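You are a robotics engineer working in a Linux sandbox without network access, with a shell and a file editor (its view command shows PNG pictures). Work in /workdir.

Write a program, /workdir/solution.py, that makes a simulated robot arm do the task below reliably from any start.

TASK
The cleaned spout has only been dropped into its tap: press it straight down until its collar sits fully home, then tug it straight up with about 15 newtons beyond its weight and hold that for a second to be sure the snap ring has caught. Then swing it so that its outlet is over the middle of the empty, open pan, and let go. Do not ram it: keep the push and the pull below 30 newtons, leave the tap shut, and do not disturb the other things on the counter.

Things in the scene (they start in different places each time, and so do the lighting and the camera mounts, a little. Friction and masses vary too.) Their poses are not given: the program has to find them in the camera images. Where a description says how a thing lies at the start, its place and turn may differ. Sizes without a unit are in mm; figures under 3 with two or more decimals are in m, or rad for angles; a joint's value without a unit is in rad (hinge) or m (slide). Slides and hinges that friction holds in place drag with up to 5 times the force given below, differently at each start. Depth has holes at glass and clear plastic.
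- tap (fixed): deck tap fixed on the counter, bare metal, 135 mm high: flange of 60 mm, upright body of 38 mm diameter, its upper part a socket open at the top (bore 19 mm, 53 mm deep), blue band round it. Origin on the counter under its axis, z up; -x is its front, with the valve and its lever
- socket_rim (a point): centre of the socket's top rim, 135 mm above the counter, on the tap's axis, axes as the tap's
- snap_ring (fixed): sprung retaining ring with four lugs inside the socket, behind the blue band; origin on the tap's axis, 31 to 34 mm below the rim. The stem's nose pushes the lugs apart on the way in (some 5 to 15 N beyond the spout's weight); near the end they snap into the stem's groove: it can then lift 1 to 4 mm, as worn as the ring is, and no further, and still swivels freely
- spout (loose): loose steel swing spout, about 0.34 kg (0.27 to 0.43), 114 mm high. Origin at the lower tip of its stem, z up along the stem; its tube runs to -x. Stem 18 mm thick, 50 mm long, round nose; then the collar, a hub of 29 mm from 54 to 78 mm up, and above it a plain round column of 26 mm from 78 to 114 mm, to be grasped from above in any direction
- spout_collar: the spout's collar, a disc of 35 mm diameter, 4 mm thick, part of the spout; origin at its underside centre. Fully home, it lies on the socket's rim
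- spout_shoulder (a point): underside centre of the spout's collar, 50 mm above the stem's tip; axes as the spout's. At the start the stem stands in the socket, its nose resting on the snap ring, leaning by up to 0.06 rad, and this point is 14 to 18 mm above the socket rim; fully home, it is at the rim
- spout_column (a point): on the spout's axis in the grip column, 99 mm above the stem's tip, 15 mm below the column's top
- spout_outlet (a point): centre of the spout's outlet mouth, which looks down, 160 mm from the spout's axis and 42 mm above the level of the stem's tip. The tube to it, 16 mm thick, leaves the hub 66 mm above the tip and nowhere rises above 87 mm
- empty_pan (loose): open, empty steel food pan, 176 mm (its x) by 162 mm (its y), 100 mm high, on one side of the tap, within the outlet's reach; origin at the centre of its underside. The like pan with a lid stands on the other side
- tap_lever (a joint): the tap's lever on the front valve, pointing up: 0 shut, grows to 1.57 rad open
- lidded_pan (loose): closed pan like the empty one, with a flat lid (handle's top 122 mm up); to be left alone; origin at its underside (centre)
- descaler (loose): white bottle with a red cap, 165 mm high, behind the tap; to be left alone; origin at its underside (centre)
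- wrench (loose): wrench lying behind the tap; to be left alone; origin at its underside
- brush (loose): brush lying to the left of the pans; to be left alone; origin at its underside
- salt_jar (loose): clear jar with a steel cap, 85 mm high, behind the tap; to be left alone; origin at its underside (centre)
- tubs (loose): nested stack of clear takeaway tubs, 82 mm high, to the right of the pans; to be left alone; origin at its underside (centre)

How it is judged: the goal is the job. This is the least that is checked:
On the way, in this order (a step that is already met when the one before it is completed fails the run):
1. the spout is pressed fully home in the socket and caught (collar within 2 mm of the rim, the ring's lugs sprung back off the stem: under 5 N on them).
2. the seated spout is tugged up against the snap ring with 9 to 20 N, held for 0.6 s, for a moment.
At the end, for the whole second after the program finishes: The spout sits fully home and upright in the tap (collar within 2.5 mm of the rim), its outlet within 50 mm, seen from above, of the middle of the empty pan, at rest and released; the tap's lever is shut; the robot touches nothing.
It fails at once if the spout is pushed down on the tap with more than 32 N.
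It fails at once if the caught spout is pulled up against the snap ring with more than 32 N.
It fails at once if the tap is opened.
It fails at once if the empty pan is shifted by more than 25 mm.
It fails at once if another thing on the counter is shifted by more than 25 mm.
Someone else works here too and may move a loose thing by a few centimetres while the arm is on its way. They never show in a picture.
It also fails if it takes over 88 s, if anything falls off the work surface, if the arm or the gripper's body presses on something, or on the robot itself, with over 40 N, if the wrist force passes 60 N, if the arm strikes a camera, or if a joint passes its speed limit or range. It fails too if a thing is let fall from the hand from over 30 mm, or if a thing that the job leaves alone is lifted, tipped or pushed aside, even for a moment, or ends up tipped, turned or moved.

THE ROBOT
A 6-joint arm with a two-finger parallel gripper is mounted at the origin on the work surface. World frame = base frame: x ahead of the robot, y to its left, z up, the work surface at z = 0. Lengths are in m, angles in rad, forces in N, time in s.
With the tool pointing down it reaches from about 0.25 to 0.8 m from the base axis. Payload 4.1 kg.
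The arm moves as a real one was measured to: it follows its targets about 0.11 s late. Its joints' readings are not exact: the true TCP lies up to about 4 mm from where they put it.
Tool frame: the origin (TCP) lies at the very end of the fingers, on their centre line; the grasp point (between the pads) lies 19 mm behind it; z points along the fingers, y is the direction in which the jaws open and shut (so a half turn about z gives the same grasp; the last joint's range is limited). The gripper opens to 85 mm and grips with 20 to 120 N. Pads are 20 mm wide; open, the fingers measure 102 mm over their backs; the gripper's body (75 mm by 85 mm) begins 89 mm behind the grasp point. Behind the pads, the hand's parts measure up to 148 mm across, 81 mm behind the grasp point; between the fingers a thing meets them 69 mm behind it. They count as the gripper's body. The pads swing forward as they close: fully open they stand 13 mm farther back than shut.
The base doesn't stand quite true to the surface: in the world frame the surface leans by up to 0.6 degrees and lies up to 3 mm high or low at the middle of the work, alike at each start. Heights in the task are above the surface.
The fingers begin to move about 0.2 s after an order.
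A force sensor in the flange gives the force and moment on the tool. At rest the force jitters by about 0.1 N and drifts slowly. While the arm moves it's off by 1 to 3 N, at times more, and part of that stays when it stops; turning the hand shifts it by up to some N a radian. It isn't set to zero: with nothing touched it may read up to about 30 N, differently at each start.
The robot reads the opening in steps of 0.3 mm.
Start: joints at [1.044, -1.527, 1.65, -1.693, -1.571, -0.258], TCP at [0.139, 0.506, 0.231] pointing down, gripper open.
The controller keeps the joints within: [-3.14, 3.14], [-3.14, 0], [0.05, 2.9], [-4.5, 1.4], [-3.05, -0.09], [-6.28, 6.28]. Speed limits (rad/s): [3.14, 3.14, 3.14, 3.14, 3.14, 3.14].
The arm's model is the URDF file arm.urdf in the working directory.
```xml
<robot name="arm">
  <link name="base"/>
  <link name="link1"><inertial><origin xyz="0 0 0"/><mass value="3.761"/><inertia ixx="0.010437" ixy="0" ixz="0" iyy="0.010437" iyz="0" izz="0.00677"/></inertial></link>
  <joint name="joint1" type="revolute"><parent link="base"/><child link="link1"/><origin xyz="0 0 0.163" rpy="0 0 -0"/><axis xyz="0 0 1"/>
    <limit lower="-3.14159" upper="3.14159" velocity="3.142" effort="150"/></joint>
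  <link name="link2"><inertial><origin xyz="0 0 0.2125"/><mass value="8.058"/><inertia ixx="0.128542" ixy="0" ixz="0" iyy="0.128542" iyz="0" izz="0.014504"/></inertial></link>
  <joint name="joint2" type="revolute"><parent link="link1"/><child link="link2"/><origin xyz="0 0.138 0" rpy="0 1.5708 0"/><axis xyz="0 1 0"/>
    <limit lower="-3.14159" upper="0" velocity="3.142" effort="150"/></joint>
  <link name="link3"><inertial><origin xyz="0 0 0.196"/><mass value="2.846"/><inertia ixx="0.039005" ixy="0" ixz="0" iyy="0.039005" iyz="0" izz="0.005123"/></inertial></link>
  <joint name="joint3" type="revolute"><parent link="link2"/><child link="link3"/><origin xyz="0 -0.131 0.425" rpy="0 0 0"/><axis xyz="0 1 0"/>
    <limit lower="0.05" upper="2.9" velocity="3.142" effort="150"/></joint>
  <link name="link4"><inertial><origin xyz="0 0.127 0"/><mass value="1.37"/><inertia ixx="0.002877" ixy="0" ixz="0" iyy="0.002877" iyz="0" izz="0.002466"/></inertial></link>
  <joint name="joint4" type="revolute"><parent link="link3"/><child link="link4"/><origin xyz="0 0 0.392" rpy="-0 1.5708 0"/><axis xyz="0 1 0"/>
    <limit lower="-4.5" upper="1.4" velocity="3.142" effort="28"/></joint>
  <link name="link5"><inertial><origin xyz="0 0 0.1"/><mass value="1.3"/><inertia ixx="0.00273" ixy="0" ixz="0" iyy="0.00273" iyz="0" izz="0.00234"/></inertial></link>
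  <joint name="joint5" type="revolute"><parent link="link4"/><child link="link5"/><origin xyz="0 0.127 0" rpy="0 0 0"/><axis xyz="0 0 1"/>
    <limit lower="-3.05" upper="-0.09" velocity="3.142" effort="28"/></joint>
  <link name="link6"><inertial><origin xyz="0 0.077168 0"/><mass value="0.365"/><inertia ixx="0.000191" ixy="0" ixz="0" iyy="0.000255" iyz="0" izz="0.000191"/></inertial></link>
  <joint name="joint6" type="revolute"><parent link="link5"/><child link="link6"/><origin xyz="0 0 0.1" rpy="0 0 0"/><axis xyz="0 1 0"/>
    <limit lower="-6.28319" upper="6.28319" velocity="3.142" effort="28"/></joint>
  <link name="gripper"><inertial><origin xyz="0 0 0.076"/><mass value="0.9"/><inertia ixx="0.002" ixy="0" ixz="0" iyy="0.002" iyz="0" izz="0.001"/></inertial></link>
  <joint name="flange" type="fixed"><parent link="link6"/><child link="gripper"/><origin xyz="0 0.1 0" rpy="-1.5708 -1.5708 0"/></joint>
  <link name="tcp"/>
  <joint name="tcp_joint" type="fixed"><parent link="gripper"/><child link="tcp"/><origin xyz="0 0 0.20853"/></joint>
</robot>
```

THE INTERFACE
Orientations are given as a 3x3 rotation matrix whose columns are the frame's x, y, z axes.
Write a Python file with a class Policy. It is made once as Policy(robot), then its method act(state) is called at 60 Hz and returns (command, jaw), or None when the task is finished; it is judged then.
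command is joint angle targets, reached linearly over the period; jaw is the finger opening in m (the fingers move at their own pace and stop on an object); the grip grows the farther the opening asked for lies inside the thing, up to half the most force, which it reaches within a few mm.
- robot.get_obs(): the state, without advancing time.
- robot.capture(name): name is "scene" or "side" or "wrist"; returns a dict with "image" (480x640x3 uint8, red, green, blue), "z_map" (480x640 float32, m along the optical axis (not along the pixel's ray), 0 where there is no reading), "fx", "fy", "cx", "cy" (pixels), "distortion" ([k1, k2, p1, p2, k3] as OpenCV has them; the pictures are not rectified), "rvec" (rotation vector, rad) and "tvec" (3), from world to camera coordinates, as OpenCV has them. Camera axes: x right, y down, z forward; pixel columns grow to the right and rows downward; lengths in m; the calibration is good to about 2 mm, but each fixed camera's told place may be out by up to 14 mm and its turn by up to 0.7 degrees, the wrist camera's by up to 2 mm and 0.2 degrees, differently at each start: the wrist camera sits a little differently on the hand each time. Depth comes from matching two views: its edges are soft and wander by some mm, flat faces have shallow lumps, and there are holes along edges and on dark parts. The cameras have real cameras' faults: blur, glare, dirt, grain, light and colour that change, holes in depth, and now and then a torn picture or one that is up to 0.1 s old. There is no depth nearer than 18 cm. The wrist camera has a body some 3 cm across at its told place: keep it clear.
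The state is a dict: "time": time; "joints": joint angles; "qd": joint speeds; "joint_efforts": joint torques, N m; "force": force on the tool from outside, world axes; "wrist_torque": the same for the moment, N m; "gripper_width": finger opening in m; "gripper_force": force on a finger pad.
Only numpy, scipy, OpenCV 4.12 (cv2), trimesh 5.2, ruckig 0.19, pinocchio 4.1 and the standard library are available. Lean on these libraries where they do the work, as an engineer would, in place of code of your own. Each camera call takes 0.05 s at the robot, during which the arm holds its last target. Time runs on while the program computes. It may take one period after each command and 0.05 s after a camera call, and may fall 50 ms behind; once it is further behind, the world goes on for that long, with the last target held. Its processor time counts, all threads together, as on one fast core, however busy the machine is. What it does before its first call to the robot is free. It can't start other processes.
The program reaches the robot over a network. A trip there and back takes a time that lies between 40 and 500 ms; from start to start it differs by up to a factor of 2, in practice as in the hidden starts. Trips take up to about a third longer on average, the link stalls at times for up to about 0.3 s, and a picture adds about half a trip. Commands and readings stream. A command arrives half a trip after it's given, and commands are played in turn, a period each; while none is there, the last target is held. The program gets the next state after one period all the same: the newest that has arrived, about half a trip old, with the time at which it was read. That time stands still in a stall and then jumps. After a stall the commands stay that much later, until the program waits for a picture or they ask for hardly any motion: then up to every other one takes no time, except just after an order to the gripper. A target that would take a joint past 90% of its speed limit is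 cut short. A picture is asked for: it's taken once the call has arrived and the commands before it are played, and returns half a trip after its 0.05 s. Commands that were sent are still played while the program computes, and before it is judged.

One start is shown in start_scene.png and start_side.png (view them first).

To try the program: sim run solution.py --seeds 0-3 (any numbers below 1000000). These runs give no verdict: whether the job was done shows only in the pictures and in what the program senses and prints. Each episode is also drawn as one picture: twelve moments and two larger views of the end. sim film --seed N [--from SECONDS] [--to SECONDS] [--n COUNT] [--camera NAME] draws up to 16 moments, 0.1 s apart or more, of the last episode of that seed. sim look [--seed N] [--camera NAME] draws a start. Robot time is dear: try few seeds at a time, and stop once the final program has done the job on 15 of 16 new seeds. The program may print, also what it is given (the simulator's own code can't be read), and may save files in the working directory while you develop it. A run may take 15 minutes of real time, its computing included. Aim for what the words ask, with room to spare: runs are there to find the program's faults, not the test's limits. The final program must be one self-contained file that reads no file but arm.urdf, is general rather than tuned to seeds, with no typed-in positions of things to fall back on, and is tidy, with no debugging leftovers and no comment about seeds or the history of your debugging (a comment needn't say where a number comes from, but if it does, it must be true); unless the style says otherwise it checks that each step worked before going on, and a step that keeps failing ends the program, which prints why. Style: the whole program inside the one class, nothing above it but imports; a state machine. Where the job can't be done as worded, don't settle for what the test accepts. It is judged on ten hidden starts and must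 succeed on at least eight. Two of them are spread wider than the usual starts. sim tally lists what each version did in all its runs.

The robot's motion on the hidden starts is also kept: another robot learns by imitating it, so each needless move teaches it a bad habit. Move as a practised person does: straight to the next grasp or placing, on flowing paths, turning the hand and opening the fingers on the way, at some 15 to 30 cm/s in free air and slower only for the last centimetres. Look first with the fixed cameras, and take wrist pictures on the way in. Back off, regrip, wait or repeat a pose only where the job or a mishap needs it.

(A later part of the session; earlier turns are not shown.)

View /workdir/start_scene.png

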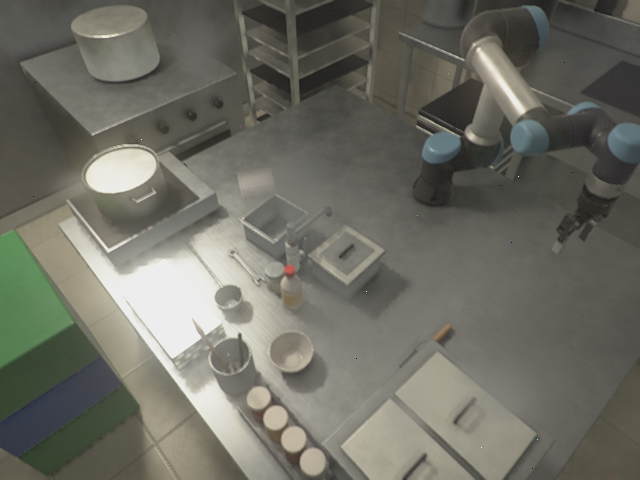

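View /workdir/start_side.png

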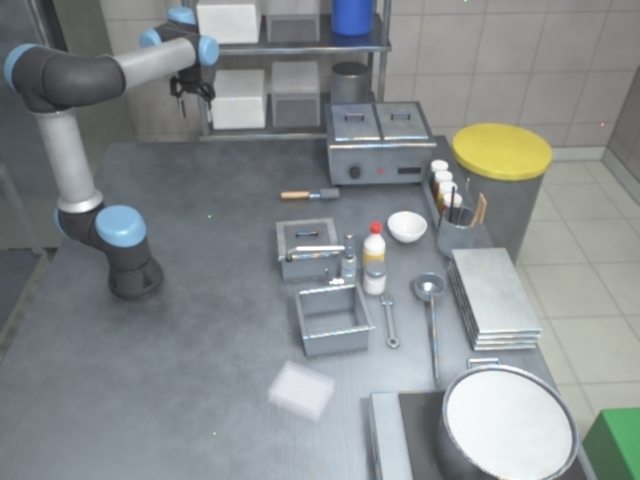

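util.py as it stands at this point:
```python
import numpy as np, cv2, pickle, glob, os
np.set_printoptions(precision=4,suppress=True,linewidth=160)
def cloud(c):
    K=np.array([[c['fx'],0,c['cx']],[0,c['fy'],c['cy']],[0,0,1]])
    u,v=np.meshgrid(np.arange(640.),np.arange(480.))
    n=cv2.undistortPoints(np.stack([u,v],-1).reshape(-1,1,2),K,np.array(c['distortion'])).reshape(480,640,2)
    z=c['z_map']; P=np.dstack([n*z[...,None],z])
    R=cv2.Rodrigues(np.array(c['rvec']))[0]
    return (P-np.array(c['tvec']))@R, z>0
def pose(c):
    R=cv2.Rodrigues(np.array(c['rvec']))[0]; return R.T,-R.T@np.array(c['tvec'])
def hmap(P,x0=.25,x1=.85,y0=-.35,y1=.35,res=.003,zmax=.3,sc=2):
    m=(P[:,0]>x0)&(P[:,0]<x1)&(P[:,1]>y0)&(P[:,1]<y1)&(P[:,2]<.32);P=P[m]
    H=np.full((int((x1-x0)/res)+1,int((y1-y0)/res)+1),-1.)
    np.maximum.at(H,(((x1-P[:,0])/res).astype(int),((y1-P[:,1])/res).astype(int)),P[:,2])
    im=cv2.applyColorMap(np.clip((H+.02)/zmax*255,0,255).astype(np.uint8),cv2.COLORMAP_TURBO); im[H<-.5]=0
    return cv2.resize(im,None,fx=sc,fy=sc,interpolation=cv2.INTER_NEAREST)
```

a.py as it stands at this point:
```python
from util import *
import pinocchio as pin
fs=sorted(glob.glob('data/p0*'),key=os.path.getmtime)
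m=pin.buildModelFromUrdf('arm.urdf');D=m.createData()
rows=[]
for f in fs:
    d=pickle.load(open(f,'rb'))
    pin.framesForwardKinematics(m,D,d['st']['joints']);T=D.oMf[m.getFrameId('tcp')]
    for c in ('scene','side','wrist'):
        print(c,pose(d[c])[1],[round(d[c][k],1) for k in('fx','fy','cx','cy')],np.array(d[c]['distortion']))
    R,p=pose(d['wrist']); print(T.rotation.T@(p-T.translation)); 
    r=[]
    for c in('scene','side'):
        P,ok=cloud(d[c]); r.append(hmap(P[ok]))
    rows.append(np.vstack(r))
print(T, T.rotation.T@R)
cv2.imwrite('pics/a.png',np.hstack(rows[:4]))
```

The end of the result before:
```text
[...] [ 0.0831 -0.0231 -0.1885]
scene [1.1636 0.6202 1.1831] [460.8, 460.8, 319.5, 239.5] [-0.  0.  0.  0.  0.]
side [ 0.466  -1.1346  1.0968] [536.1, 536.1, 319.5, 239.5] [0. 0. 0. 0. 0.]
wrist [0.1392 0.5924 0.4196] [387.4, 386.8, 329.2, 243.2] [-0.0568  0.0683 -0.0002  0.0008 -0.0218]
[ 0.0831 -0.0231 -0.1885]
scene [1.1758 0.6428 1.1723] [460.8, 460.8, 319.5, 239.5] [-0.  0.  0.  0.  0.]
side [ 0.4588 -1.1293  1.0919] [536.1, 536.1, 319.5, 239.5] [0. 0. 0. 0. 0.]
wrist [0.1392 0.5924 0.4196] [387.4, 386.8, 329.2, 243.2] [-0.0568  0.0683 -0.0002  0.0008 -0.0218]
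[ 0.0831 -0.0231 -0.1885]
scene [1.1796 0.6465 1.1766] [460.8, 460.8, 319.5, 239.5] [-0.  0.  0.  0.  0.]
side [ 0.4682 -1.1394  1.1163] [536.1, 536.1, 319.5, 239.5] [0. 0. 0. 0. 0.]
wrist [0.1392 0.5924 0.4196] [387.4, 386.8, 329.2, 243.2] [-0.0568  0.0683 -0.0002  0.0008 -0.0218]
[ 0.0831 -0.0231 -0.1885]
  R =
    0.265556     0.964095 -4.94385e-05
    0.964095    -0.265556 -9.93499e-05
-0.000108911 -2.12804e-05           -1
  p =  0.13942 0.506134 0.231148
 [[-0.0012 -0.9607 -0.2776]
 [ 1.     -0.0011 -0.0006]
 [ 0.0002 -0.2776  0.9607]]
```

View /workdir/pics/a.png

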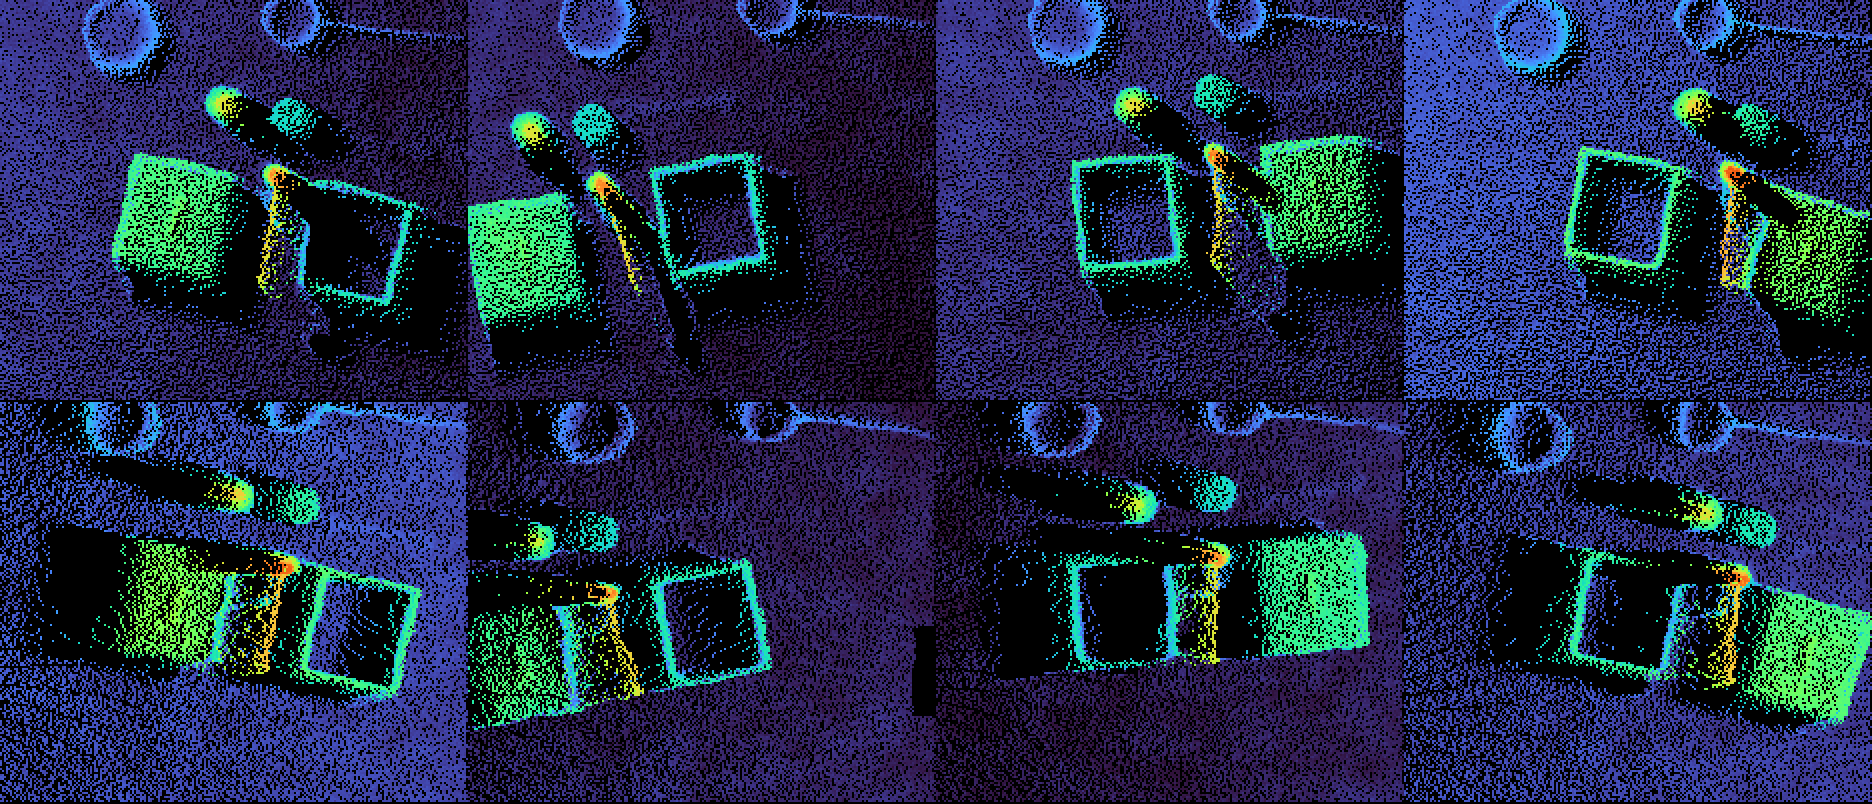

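```bash
cd /workdir; cat > base.py <<'E'
import cv2
import numpy as np
import pinocchio as pin
from scipy.spatial import cKDTree
class Base:
    def __init__(self, robot):
        self.robot=robot
        self.model=pin.buildModelFromUrdf('arm.urdf'); self.data=self.model.createData(); self.tcp=self.model.getFrameId('tcp')
        self.g=None
    def act(self, st):
        self.obs=st
        if self.g is None:
            self.q=np.array(st['joints']); T=self.fk(self.q); self.pose=np.r_[T.translation,np.arctan2(T.rotation[1,0],T.rotation[0,0])]; self.jaw=.085
            self.g=self.run()
        try: next(self.g)
        except StopIteration: return None
        self.q=self.ik(self.pose)
        return self.q,self.jaw
    def fk(self,q):
        pin.framesForwardKinematics(self.model,self.data,np.asarray(q)); return self.data.oMf[self.tcp].copy()
    def ik(self,pose):
        c,s=np.cos(pose[3]),np.sin(pose[3]); G=pin.SE3(np.array([[c,s,0],[s,-c,0],[0,0,-1.]]),pose[:3].copy()); q=self.q.copy()
        for _ in range(10):
            e=pin.log6(self.fk(q).actInv(G)).vector
            if np.linalg.norm(e)<1e-7: break
            q+=np.linalg.solve(pin.computeFrameJacobian(self.model,self.data,q,self.tcp),e)
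        return q
    def move(self,goal,T):
        a=self.pose.copy(); n=int(T*60)
        for i in range(1,n+1):
            t=i/n; self.pose=a+(goal-a)*(10*t**3-15*t**4+6*t**5); yield
    def wait(self,T):
        for _ in range(int(T*60)): yield
    @staticmethod
    def cloud(shot):
        v,u=np.nonzero(shot['z_map']>0)
        K=np.array([[shot['fx'],0,shot['cx']],[0,shot['fy'],shot['cy']],[0,0,1]])
        n=cv2.undistortPoints(np.c_[u,v].astype(np.float32)[:,None],K,np.array(shot['distortion']))[:,0]
        P=np.c_[n,np.ones(len(n))]*shot['z_map'][v,u][:,None]
        return (P-np.array(shot['tvec']))@cv2.Rodrigues(np.array(shot['rvec']))[0]
    @staticmethod
    def level(P):
        r=np.hypot(P[:,0],P[:,1]); P=P[(r>.2)&(r<.95)&(P[:,0]>.1)&(P[:,2]>-.06)]
        A=np.c_[P[:,:2],np.ones(len(P))]; w=np.array([0,0,np.median(P[P[:,2]<.05,2])])
        for tol in(.02,.01,.005):
            m=np.abs(P[::7,2]-A[::7]@w)<tol; w=np.linalg.lstsq(A[::7][m],P[::7,2][m],rcond=None)[0]
        return np.c_[P[:,:2],P[:,2]-A@w]
    @staticmethod
    def spot(P):
        hi=P[P[:,2]>.16]; tree=cKDTree(hi[:,:2])
        top=hi[(hi[:,2]>.195)&(hi[:,2]<.23)]
        _,i=np.unique(np.round(top[:,:2]/.015),axis=0,return_index=True)
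        ang=np.radians(np.arange(0,360,3)); d=np.c_[np.cos(ang),np.sin(ang)]
        out=[]
        for p in top[i]:
            near=hi[tree.query_ball_point(p[:2],.02)]
            if near[:,2].max()>.235: continue
            cap=near[near[:,2]>near[:,2].max()-.015]; c=cap[:,:2].mean(0)
            N=hi[tree.query_ball_point(c,.18)]; N=N[N[:,2]<.26]; rel=N[:,:2]-c; r=np.hypot(*rel.T)
            if len(N)>1500: continue
            al=rel@d.T; ac=rel@np.c_[-d[:,1],d[:,0]].T
            on=(np.abs(ac)<.011)&(al>.03)&(al<.17)&(N[:,2:]<.215)
            fill=np.zeros((len(ang),14)); a,b=np.nonzero(on); fill[b,((al[a,b]-.03)/.01).astype(int)]=1
            k=np.argmax(fill.sum(1)+1e-3*on.sum(0))
            clutter=((r>.03)&(r<.07)&(N[:,2]>.18)&(np.abs(ac[:,k])>.025)).sum()
            body=P[(np.abs(P[:,0]-c[0])<.028)&(np.abs(P[:,1]-c[1])<.028),2]
            post=(np.histogram(body,np.arange(.05,.215,.01))[0]>1).mean()
            out.append((fill[k].mean()+post-clutter/50,fill[k].mean(),post,clutter,*c,near[:,2].max(),ang[k]))
        return np.array(sorted(out,reverse=True))
E
cat > a.py <<'E'
from util import *
from base import Base
import time
for f in sorted(glob.glob('data/p0*'),key=os.path.getmtime):
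    d=pickle.load(open(f,'rb'))
    for c in('scene','side'):
        t=time.time();o=Base.spot(Base.level(Base.cloud(d[c])))
        oth=o[np.hypot(*(o[:,4:6]-o[0,4:6]).T)>.03]
        print(c,o[0],oth[0],len(o),round(time.time()-t,2))
E
python3 a.py
```

```text
scene [ 1.98    1.      1.      1.      0.5839 -0.0648  0.2132  3.0369] [ 1.9286  0.9286  1.      0.      0.8092 -0.4713  0.2037  4.0841] 35 0.24
side [ 1.8686  0.9286  1.      3.      0.6013 -0.0684  0.2126  2.9845] [ 1.5982  0.7857  0.8125  0.      0.7552 -0.5728  0.2131  0.9948] 38 0.17
scene [2.     1.     1.     0.     0.5711 0.15   0.215  3.5081] [ 1.0982  0.2857  0.8125  0.      0.754  -0.5771  0.219   0.8378] 15 0.18
side [1.8086 0.9286 1.     6.     0.5633 0.1377 0.2169 3.4034] [ 1.5982  0.7857  0.8125  0.      0.7449 -0.5825  0.2201  0.9948] 30 0.14
scene [ 2.      1.      1.      0.      0.6133 -0.069   0.2141  3.194 ] [ 1.0982  0.2857  0.8125  0.      0.7818 -0.5325  0.2268  3.927 ] 22 0.21
side [ 2.      1.      1.      0.      0.6195 -0.0591  0.2133  3.194 ] [ 1.4018  0.7143  0.6875  0.      0.744  -0.586   0.2194  0.9948] 37 0.15
scene [ 2.      1.      1.      0.      0.8063 -0.4851  0.2022  4.0841] [ 1.96    1.      1.      2.      0.5903 -0.1439  0.2194  3.0892] 35 0.15
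side [ 1.9286  0.9286  1.      0.      0.5872 -0.1387  0.2135  3.1416] [ 1.8125  1.      0.8125  0.      0.7325 -0.5978  0.2213  1.0472] 41 0.19
scene [ 1.94    1.      1.      3.      0.6119 -0.0582  0.214   3.194 ] [ 1.9286  0.9286  1.      0.      0.8077 -0.4858  0.2006  4.0841] 33 0.2
side [ 1.9086  0.9286  1.      1.      0.6012 -0.0604  0.2097  3.194 ] [ 1.8125  1.      0.8125  0.      0.7395 -0.5896  0.2211  0.9948] 52 0.22
scene [2.     1.     1.     0.     0.5496 0.161  0.2156 3.1416] [1.     0.     1.     0.     0.9265 0.106  0.2017 0.    ] 14 0.15
side [1.8686 0.9286 1.     3.     0.5349 0.1757 0.212  3.1416] [ 1.8125  1.      0.8125  0.      0.7396 -0.5888  0.2222  1.0472] 38 0.16
```

```bash
cd /workdir; python3 - <<'E'
s=open('base.py').read()
s=s.replace("(r>.03)&(r<.07)&(N[:,2]>.18)&(np.abs(ac[:,k])>.025)","(r>.04)&(r<.16)&(N[:,2]>.185)&((np.abs(ac[:,k])>.025)|(al[:,k]<0))").replace("(hi[:,2]<.23)]","(hi[:,2]<.23)&(np.hypot(hi[:,0],hi[:,1])<.82)]")
open('base.py','w').write(s)
E
cat > probe1.py <<'E'
import sys; sys.path.insert(0,'/workdir')
import numpy as np, pickle
from base import Base
class Policy(Base):
    def run(s):
        d={}
        o=[]
        for c in('scene','side'):
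            d[c]=s.robot.capture(c); o.append(s.spot(s.level(s.cloud(d[c])))[0])
        print(np.round(o,3)); o=np.mean(o,0); c=o[4:6]; a=o[7]; d['o']=o
        d['w']=[]
        for z,yaw,T in((.28,a-np.pi/2,3),(.24,a-np.pi/2,1),(.28,a-np.pi,2),(.24,a-np.pi,1)):
            if T==3: yield from s.move(s.pose+[0,0,.05,0],.6)
            yield from s.move(np.r_[c,z,yaw],T); yield from s.wait(.3)
            d['w'].append((s.robot.capture('wrist'),s.pose.copy()))
        pickle.dump(d,open('data/p1_%08d.pkl'%int(abs(d['scene']['tvec'][0])*1e8),'wb'))
E
sim run probe1.py --seeds 0-2 | grep -v drawn
cat > a.py <<'E'
from util import *
rows=[]
for f in sorted(glob.glob('data/p1*'),key=os.path.getmtime)[:2]:
    d=pickle.load(open(f,'rb'))
    for w,p in d['w'][::2]:
        P,ok=cloud(w); h=hmap(P[ok],p[0]-.3,p[0]+.18,p[1]-.32,p[1]+.32,.001,.25,1)[:480,:640]
        z=cv2.applyColorMap(np.clip((P[...,2]+.02)/.25*255,0,255).astype(np.uint8),cv2.COLORMAP_TURBO);z[~ok]=0
        rows.append(np.hstack([w['image'][...,::-1],z,h]))
cv2.imwrite('pics/a.png',np.vstack(rows))
E
python3 a.py
```

View /workdir/pics/a.png

```text
seed 0: ran (12.52 s)
  peaks (forces smoothed over 0.04 s; joint_speed as a share of its limit): {'wrist_N': 0.85, 'joint_speed': 0.46}
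  printed:
    [[ 2.     1.     1.     0.     0.591 -0.143  0.219  3.089]
     [ 1.929  0.929  1.     0.     0.587 -0.139  0.213  3.142]]
seed 1: ran (12.84 s, 0.05 s of it while the program computed)
  peaks (forces smoothed over 0.04 s; joint_speed as a share of its limit): {'wrist_N': 1.11, 'joint_speed': 0.46}
  printed:
    [[2.    1.    1.    0.    0.571 0.15  0.215 3.508]
     [2.    1.    1.    0.    0.563 0.161 0.207 3.613]]
seed 2: ran (13.26 s, 0.05 s of it while the program computed)
  peaks (forces smoothed over 0.04 s; joint_speed as a share of its limit): {'wrist_N': 0.85, 'joint_speed': 0.46}
  printed:
    [[ 2.     1.     1.     0.     0.587 -0.062  0.213  3.037]
     [ 1.929  0.929  1.     0.     0.603 -0.058  0.207  3.089]]
3 run
```

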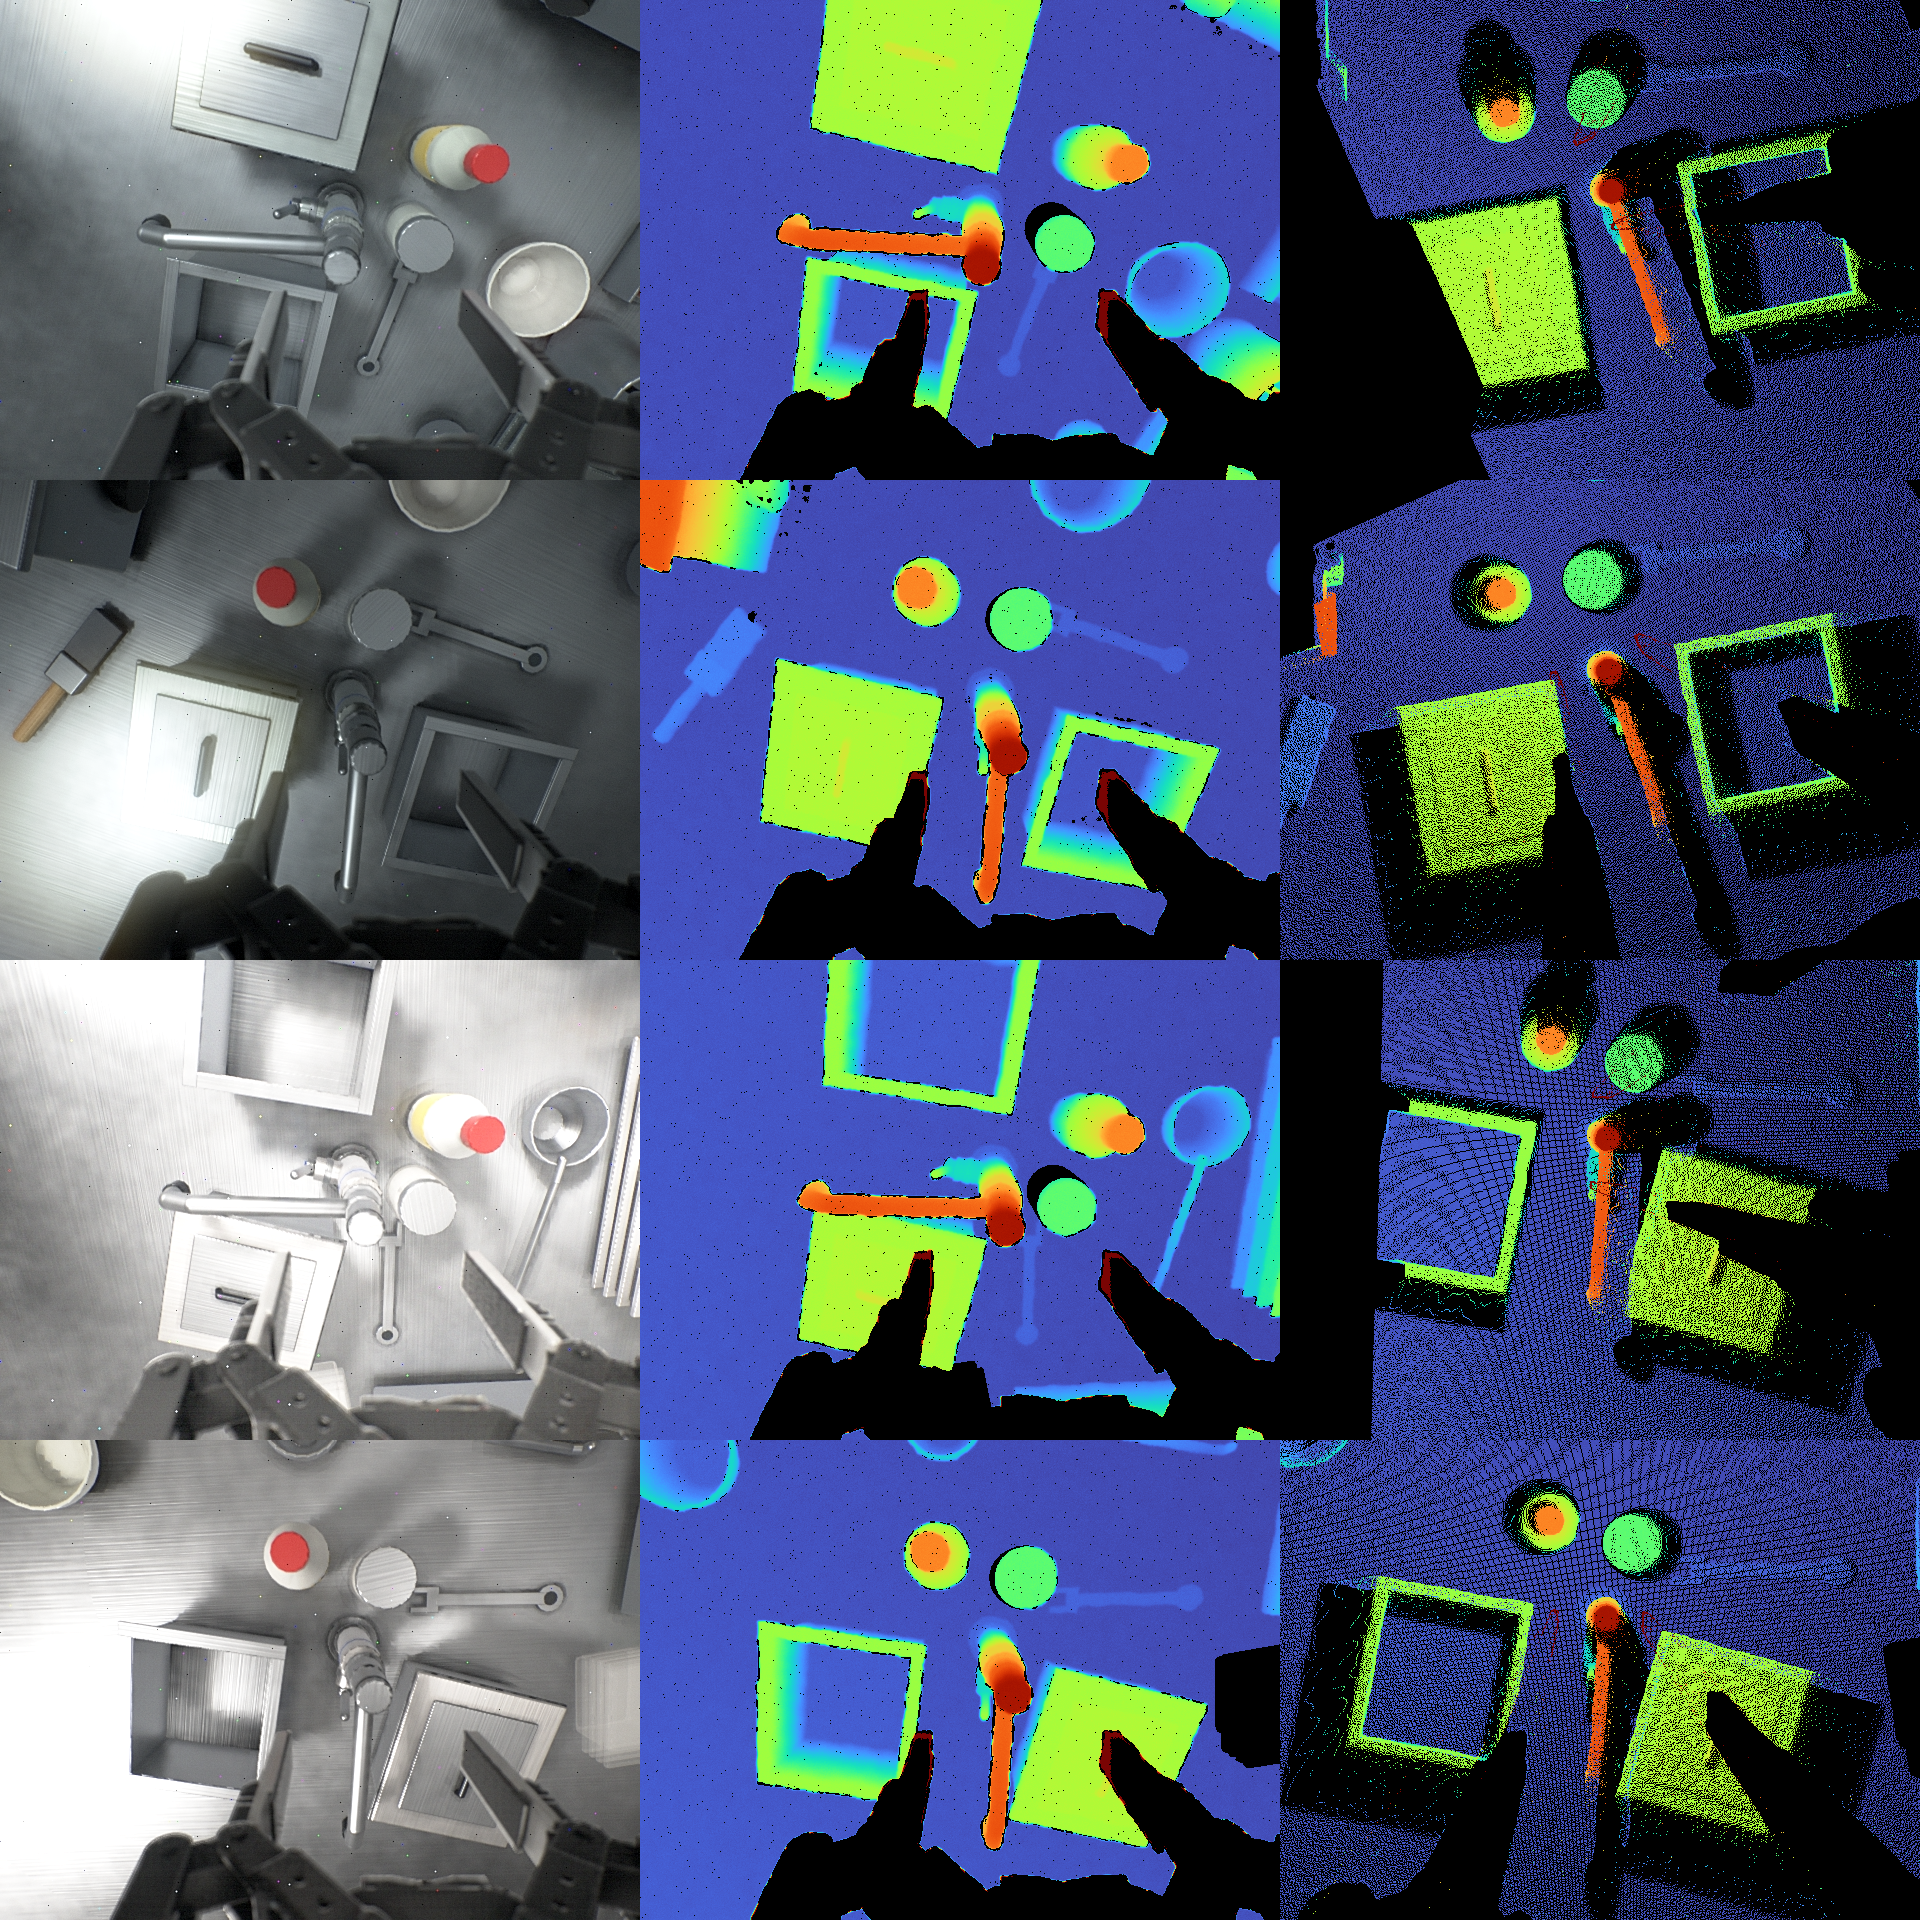

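```bash
cd /workdir; cat > a.py <<'E'
from util import *
from scipy.optimize import least_squares
def circ(Q,c,r):
    f=least_squares(lambda c:np.hypot(*(Q[:,:2]-c).T)-r,c,loss='cauchy',f_scale=.001); return f.x,np.median(np.abs(f.fun))
ims=[]
for f in sorted(glob.glob('data/p1*'),key=os.path.getmtime):
    d=pickle.load(open(f,'rb')); print(f); row=[]
    for w,p in d['w']:
        P,ok=cloud(w);P=P[ok]
        A=np.c_[P[:,:2]-p[:2],np.ones(len(P))];k=np.zeros(3)
        for tol in(.015,.005,.003):
            m=np.abs(P[:,2]-A@k)<tol;k=np.linalg.lstsq(A[m],P[m,2],rcond=None)[0]
        N=P[(np.hypot(*(P[:,:2]-p[:2]).T)<.04)&(P[:,2]<.228)]
        zt=np.median(N[N[:,2]>np.percentile(N[:,2],98)-.004,2]);top=N[np.abs(N[:,2]-zt)<.002];ct=top[:,:2].mean(0)
        cb,e=circ(N[(N[:,2]>.085)&(N[:,2]<.13)],ct,.019)
        cl,e2=circ(N[(N[:,2]>.02)&(N[:,2]<.08)],ct,.019)
        cc,e3=circ(N[(N[:,2]>zt-.03)&(N[:,2]<zt-.006)],ct,.013)
        r=np.hypot(*(P[:,:2]-ct).T);T=P[(r>.03)&(r<.15)&(P[:,2]>.17)&(P[:,2]<.2)&(P[:,0]<ct[0])];v=cv2.fitLine(T[:,:2].astype('f4'),cv2.DIST_L2,0,.01,.01).ravel()
        print('plane',k,'top',ct*1e3,round(zt*1e3,1),'col',(cc-ct)*1e3,'body',(cb-ct)*1e3,'low',(cl-ct)*1e3,np.round([e*1e3,e2*1e3,e3*1e3],2),round(np.arctan(v[1]/v[0]),3))
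        if p[2]>.25:
            u=v[:2]*np.sign(v[0]); im=np.zeros((720,660,3),'u1'); rel=P[:,:2]-ct; m=(np.abs(rel@[-u[1],u[0]])<.006)&(rel@u>-.18)&(rel@u<.039)&(P[:,2]<.229)&(P[:,2]>-.009)
            im[((.23-P[m,2])*3000).astype(int),((rel[m]@u+.18)*3000).astype(int)]=255; row.append(im)
    ims.append(np.vstack(row))
cv2.imwrite('pics/a.png',np.hstack(ims[:2]))
E
python3 a.py
```

View /workdir/pics/a.png

```text
data/p1_43691565.pkl
plane [-0.0017 -0.0009  0.0002] top [555.8058 143.9652] 216.7 col [ 1.1893 -0.9287] body [3.16   2.0612] low [1.4029 1.4012] [0.34 1.07 0.27] 0.325
plane [-0.0017 -0.0011  0.0005] top [555.8754 144.0338] 217.0 col [ 0.9381 -1.0468] body [3.3976 2.0508] low [1.7621 2.0455] [0.39 0.99 0.26] 0.344
plane [-0.0037  0.0013  0.0002] top [555.8609 146.7018] 216.8 col [-1.1944 -0.3206] body [0.8342 2.3786] low [0.5364 2.4632] [0.28 0.34 0.28] 0.356
plane [-0.0038  0.0012  0.0005] top [555.9543 146.773 ] 216.9 col [-0.9374 -0.9161] body [1.2763 2.0122] low [0.7472 2.4013] [0.25 0.43 0.3 ] 0.344
data/p1_39127298.pkl
plane [-0.0069  0.0024  0.002 ] top [ 590.4531 -148.1249] 216.1 col [ 0.0753 -2.048 ] body [3.4645 0.3999] low [-7.5877  0.2671] [0.26 5.18 0.36] -0.082
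plane [-0.007   0.0027  0.002 ] top [ 590.7127 -147.9593] 216.0 col [ 0.5219 -1.543 ] body [2.8114 0.3306] low [-7.6205  0.7578] [0.3  5.27 0.24] -0.081
plane [-0.0054  0.006   0.0018] top [ 590.4762 -147.3493] 216.0 col [-1.1334 -0.4126] body [1.2824 1.1867] low [0.9314 1.487 ] [0.18 0.43 0.23] -0.087
plane [-0.0057  0.006   0.0018] top [ 590.8247 -147.5853] 216.1 col [-1.3682  0.0047] body [1.4373 1.3385] low [0.8868 1.9163] [0.28 0.44 0.25] -0.07
data/p1_40431594.pkl
plane [-0.002   0.0011  0.0019] top [585.3326 -80.5749] 214.7 col [ 0.4341 -1.6462] body [ 2.393  -2.3153] low [ 1.4622 -1.834 ] [0.41 1.12 0.32] -0.179
plane [-0.002   0.0011  0.0019] top [585.3938 -79.9399] 214.7 col [ 0.1299 -1.8792] body [ 2.6535 -2.633 ] low [ 1.2824 -2.0326] [0.3  0.99 0.26] -0.19
plane [-0.0044  0.0009  0.0019] top [584.7456 -79.6189] 214.8 col [-1.5293 -0.5637] body [ 1.3652 -0.9638] low [ 0.6003 -0.5192] [0.35 0.48 0.26] -0.165
plane [-0.0046  0.0008  0.0019] top [584.9074 -79.2353] 214.8 col [-1.3824 -0.7665] body [ 1.0613 -0.752 ] low [ 0.5477 -0.6949] [0.21 0.28 0.37] -0.185
```

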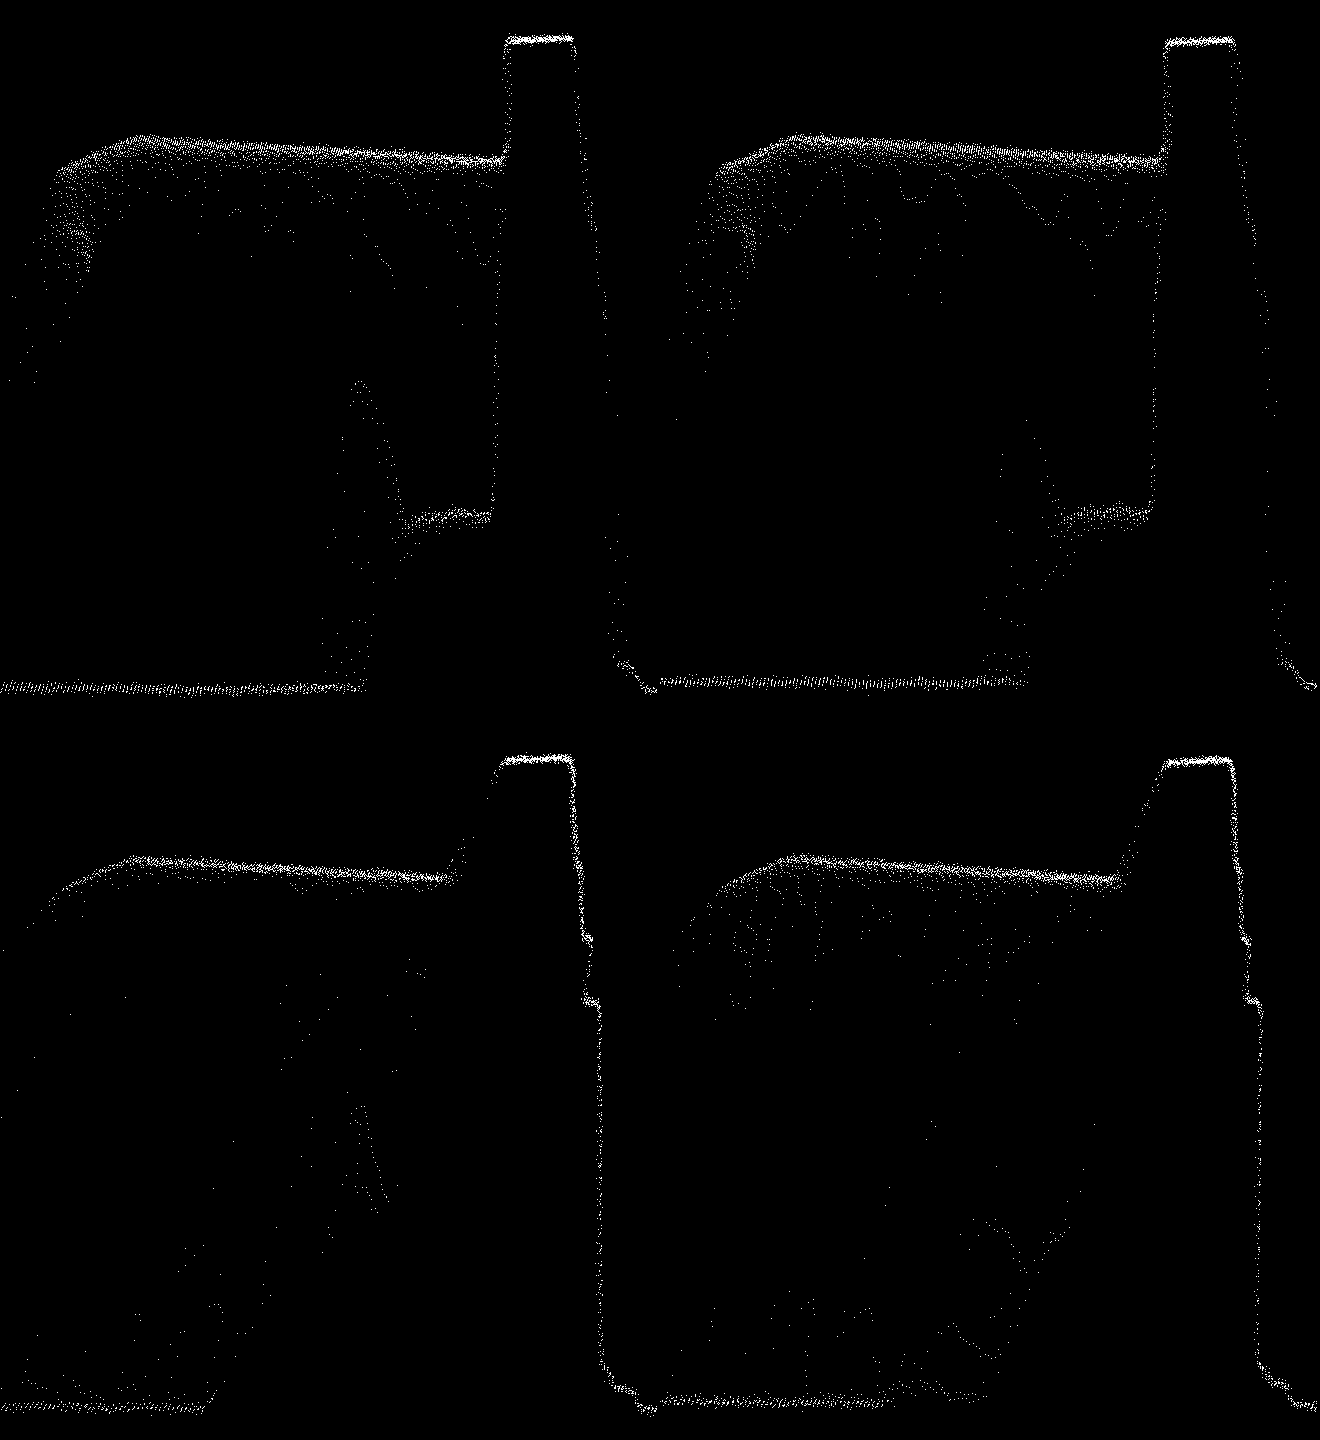

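```bash
cd /workdir; cat > probe2.py <<'E'
import sys; sys.path.insert(0,'/workdir')
import numpy as np, pickle, cv2, pinocchio as pin
from scipy.optimize import least_squares
from base import Base
def circ(Q,c,r):
    return least_squares(lambda c:np.hypot(*(Q[:,:2]-c).T)-r,c,loss='cauchy',f_scale=.001).x
class Policy(Base):
    L=[];f0=np.zeros(6);ph=0
    def ik(self,pose):
        if len(pose)==4: pose=self.pose=np.r_[pose,0,0]
        c,s=np.cos(pose[3]),np.sin(pose[3]); G=pin.SE3(pin.exp3(np.r_[pose[4:],0])@np.array([[c,s,0],[s,-c,0],[0,0,-1.]]),pose[:3].copy()); q=self.q.copy()
        for _ in range(10):
            e=pin.log6(self.fk(q).actInv(G)).vector
            if np.linalg.norm(e)<1e-7: break
            q+=np.linalg.solve(pin.computeFrameJacobian(self.model,self.data,q,self.tcp),e)
        o=self.obs
        if self.ph: self.L.append(np.r_[o['time'],self.ph,pose[:3],self.fk(o['joints']).translation,self.F(),o['gripper_width'],o['gripper_force']])
        return q
    def F(s): return np.r_[s.obs['force'],s.obs['wrist_torque']]-s.f0
    def lat(s):
        f=s.F()[:2]; s.pose[:2]+=np.clip(f*4e-5,-.001,.001)/60
    def run(s):
        d={}
        o=[]
        yield
        for c in('scene','side'):
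            d[c]=s.robot.capture(c); o.append(s.spot(s.level(s.cloud(d[c])))[0])
        o=np.mean(o,0); c=o[4:6]; a=o[7]; d['o']=o
        yield from s.move(s.pose+[0,0,.05,0,0,0],.6)
        yield from s.move(np.r_[c,.28,a-np.pi,0,0],3); yield from s.wait(.3)
        w=s.robot.capture('wrist'); d['w']=[(w,s.pose.copy())]; P=s.cloud(w)
        N=P[(np.hypot(*(P[:,:2]-c).T)<.045)&(P[:,2]<.228)]
        zt=np.median(N[N[:,2]>np.percentile(N[:,2],98)-.004,2]);top=N[np.abs(N[:,2]-zt)<.002];ct=top[:,:2].mean(0)
        cb=circ(N[(N[:,2]>.085)&(N[:,2]<.13)],ct,.019);cc=circ(N[(N[:,2]>zt-.03)&(N[:,2]<zt-.006)],ct,.013)
        lean=(cc-cb)/.076; print(zt,cb,lean)
        s.jaw=.05
        yield from s.move(np.r_[cb+lean*.064,zt-.03,a-np.pi,-lean[1],lean[0]],1.5); yield from s.wait(1)
        s.f0=s.F(); s.ph=1; s.jaw=.015
        for _ in range(90): s.lat(); yield
        s.ph=2
        for _ in range(60): s.pose[:2]-=lean*.064/60; s.pose[4:]-=np.r_[-lean[1],lean[0]]/60; s.lat(); yield
        s.ph=3; z0=s.pose[2]
        while s.F()[2]<(18 if z0-s.pose[2]<.012 else 12) and z0-s.pose[2]<.024:
            s.pose[2]-=(.0015 if z0-s.pose[2]<.012 else .0006)/60; s.lat(); yield
        s.ph=4
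        for _ in range(60): s.lat(); yield
        s.ph=5; z0=s.pose[2]
        while s.F()[2]>-14 and s.pose[2]-z0<.008:
            s.pose[2]+=.0006/60; s.lat(); yield
        s.ph=6
        for _ in range(120): s.lat(); yield
        s.ph=7
        yield from s.move(np.r_[s.pose[:2],(z0+s.pose[2])/2,s.pose[3:]],1)
        d['w'].append((s.robot.capture('wrist'),s.pose.copy()))
        s.ph=8
        yield from s.move(s.pose+[0,0,0,.5,0,0],2); yield from s.wait(.6)
        d['w'].append((s.robot.capture('wrist'),s.pose.copy()))
        s.ph=9; s.jaw=.06; yield from s.wait(1.5)
        d['L']=np.array(s.L)
        pickle.dump(d,open('data/p2_%08d.pkl'%int(abs(d['scene']['tvec'][0])*1e8),'wb'))
E
sim run probe2.py --seeds 0-1 | grep -v drawn
cat >> util.py <<'E'
def plot(t,Y,ph,title,W=900,H=260):
    im=np.full((H,W,3),255,'u1'); Y=np.asarray(Y).reshape(len(t),-1); lo,hi=Y.min(),Y.max()+1e-9
    X=(50+(t-t[0])/(t[-1]-t[0])*(W-60)).astype(int); y=lambda v:(H-20-(v-lo)/(hi-lo)*(H-40))
    st=min([s for s in(.01,.02,.05,.1,.2,.5,1,2,5,10,20,50,100) if (hi-lo)/s<11])
    for v in np.arange(np.ceil(lo/st)*st,hi,st):
        cv2.line(im,(50,int(y(v))),(W,int(y(v))),(225,)*3);cv2.putText(im,'%g'%round(v,3),(2,int(y(v))+4),0,.4,(0,0,0))
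    for v in np.arange(np.ceil(t[0]),t[-1],2): cv2.putText(im,'%d'%v,(int(np.interp(v,t,X))-4,H-4),0,.4,(0,0,0))
    for i in np.nonzero(np.diff(ph))[0]: cv2.line(im,(X[i],0),(X[i],H-15),(170,)*3)
    for k in range(Y.shape[1]): cv2.polylines(im,[np.c_[X,y(Y[:,k])].astype('i4')],False,[(0,0,255),(0,160,0),(255,0,0),(0,0,0),(200,0,200)][k])
    cv2.putText(im,title,(60,14),0,.5,(0,0,0)); return im
E
cat > b.py <<'E'
from util import *
cols=[]
for f in sorted(glob.glob('data/p2*'),key=os.path.getmtime)[-2:]:
    L=pickle.load(open(f,'rb'))['L'];t=np.arange(len(L))/60;ph=L[:,1]
    cols.append(np.vstack([plot(t,L[:,8:11],ph,'F'),plot(t,L[:,11:14],ph,'M'),plot(t,(L[:,[4,7]]-L[0,4])*1e3,ph,'z cmd meas'),plot(t,(L[:,[2,3,5,6]]-L[0,[2,3,2,3]])*1e3,ph,'xy'),plot(t,L[:,14:]*[1e3,1],ph,'grip')]))
cv2.imwrite('pics/a.png',np.hstack(cols))
E
python3 b.py
```

View /workdir/pics/a.png

```text
seed 0: ran (46.76 s, 0.07 s of it while the program computed)
  peaks (forces smoothed over 0.04 s; joint_speed as a share of its limit): {'wrist_N': 14.76, 'joint_speed': 0.38}
  printed:
    0.21600732271016593 [ 0.59198058 -0.14605379] [-0.03985324 -0.01550819]
seed 1: ran (48.05 s, 0.05 s of it while the program computed)
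  peaks (forces smoothed over 0.04 s; joint_speed as a share of its limit): {'wrist_N': 15.57, 'joint_speed': 0.22}
  printed:
    0.21686862629636744 [0.557298   0.14894558] [-0.03309575 -0.03996744]
2 run
```

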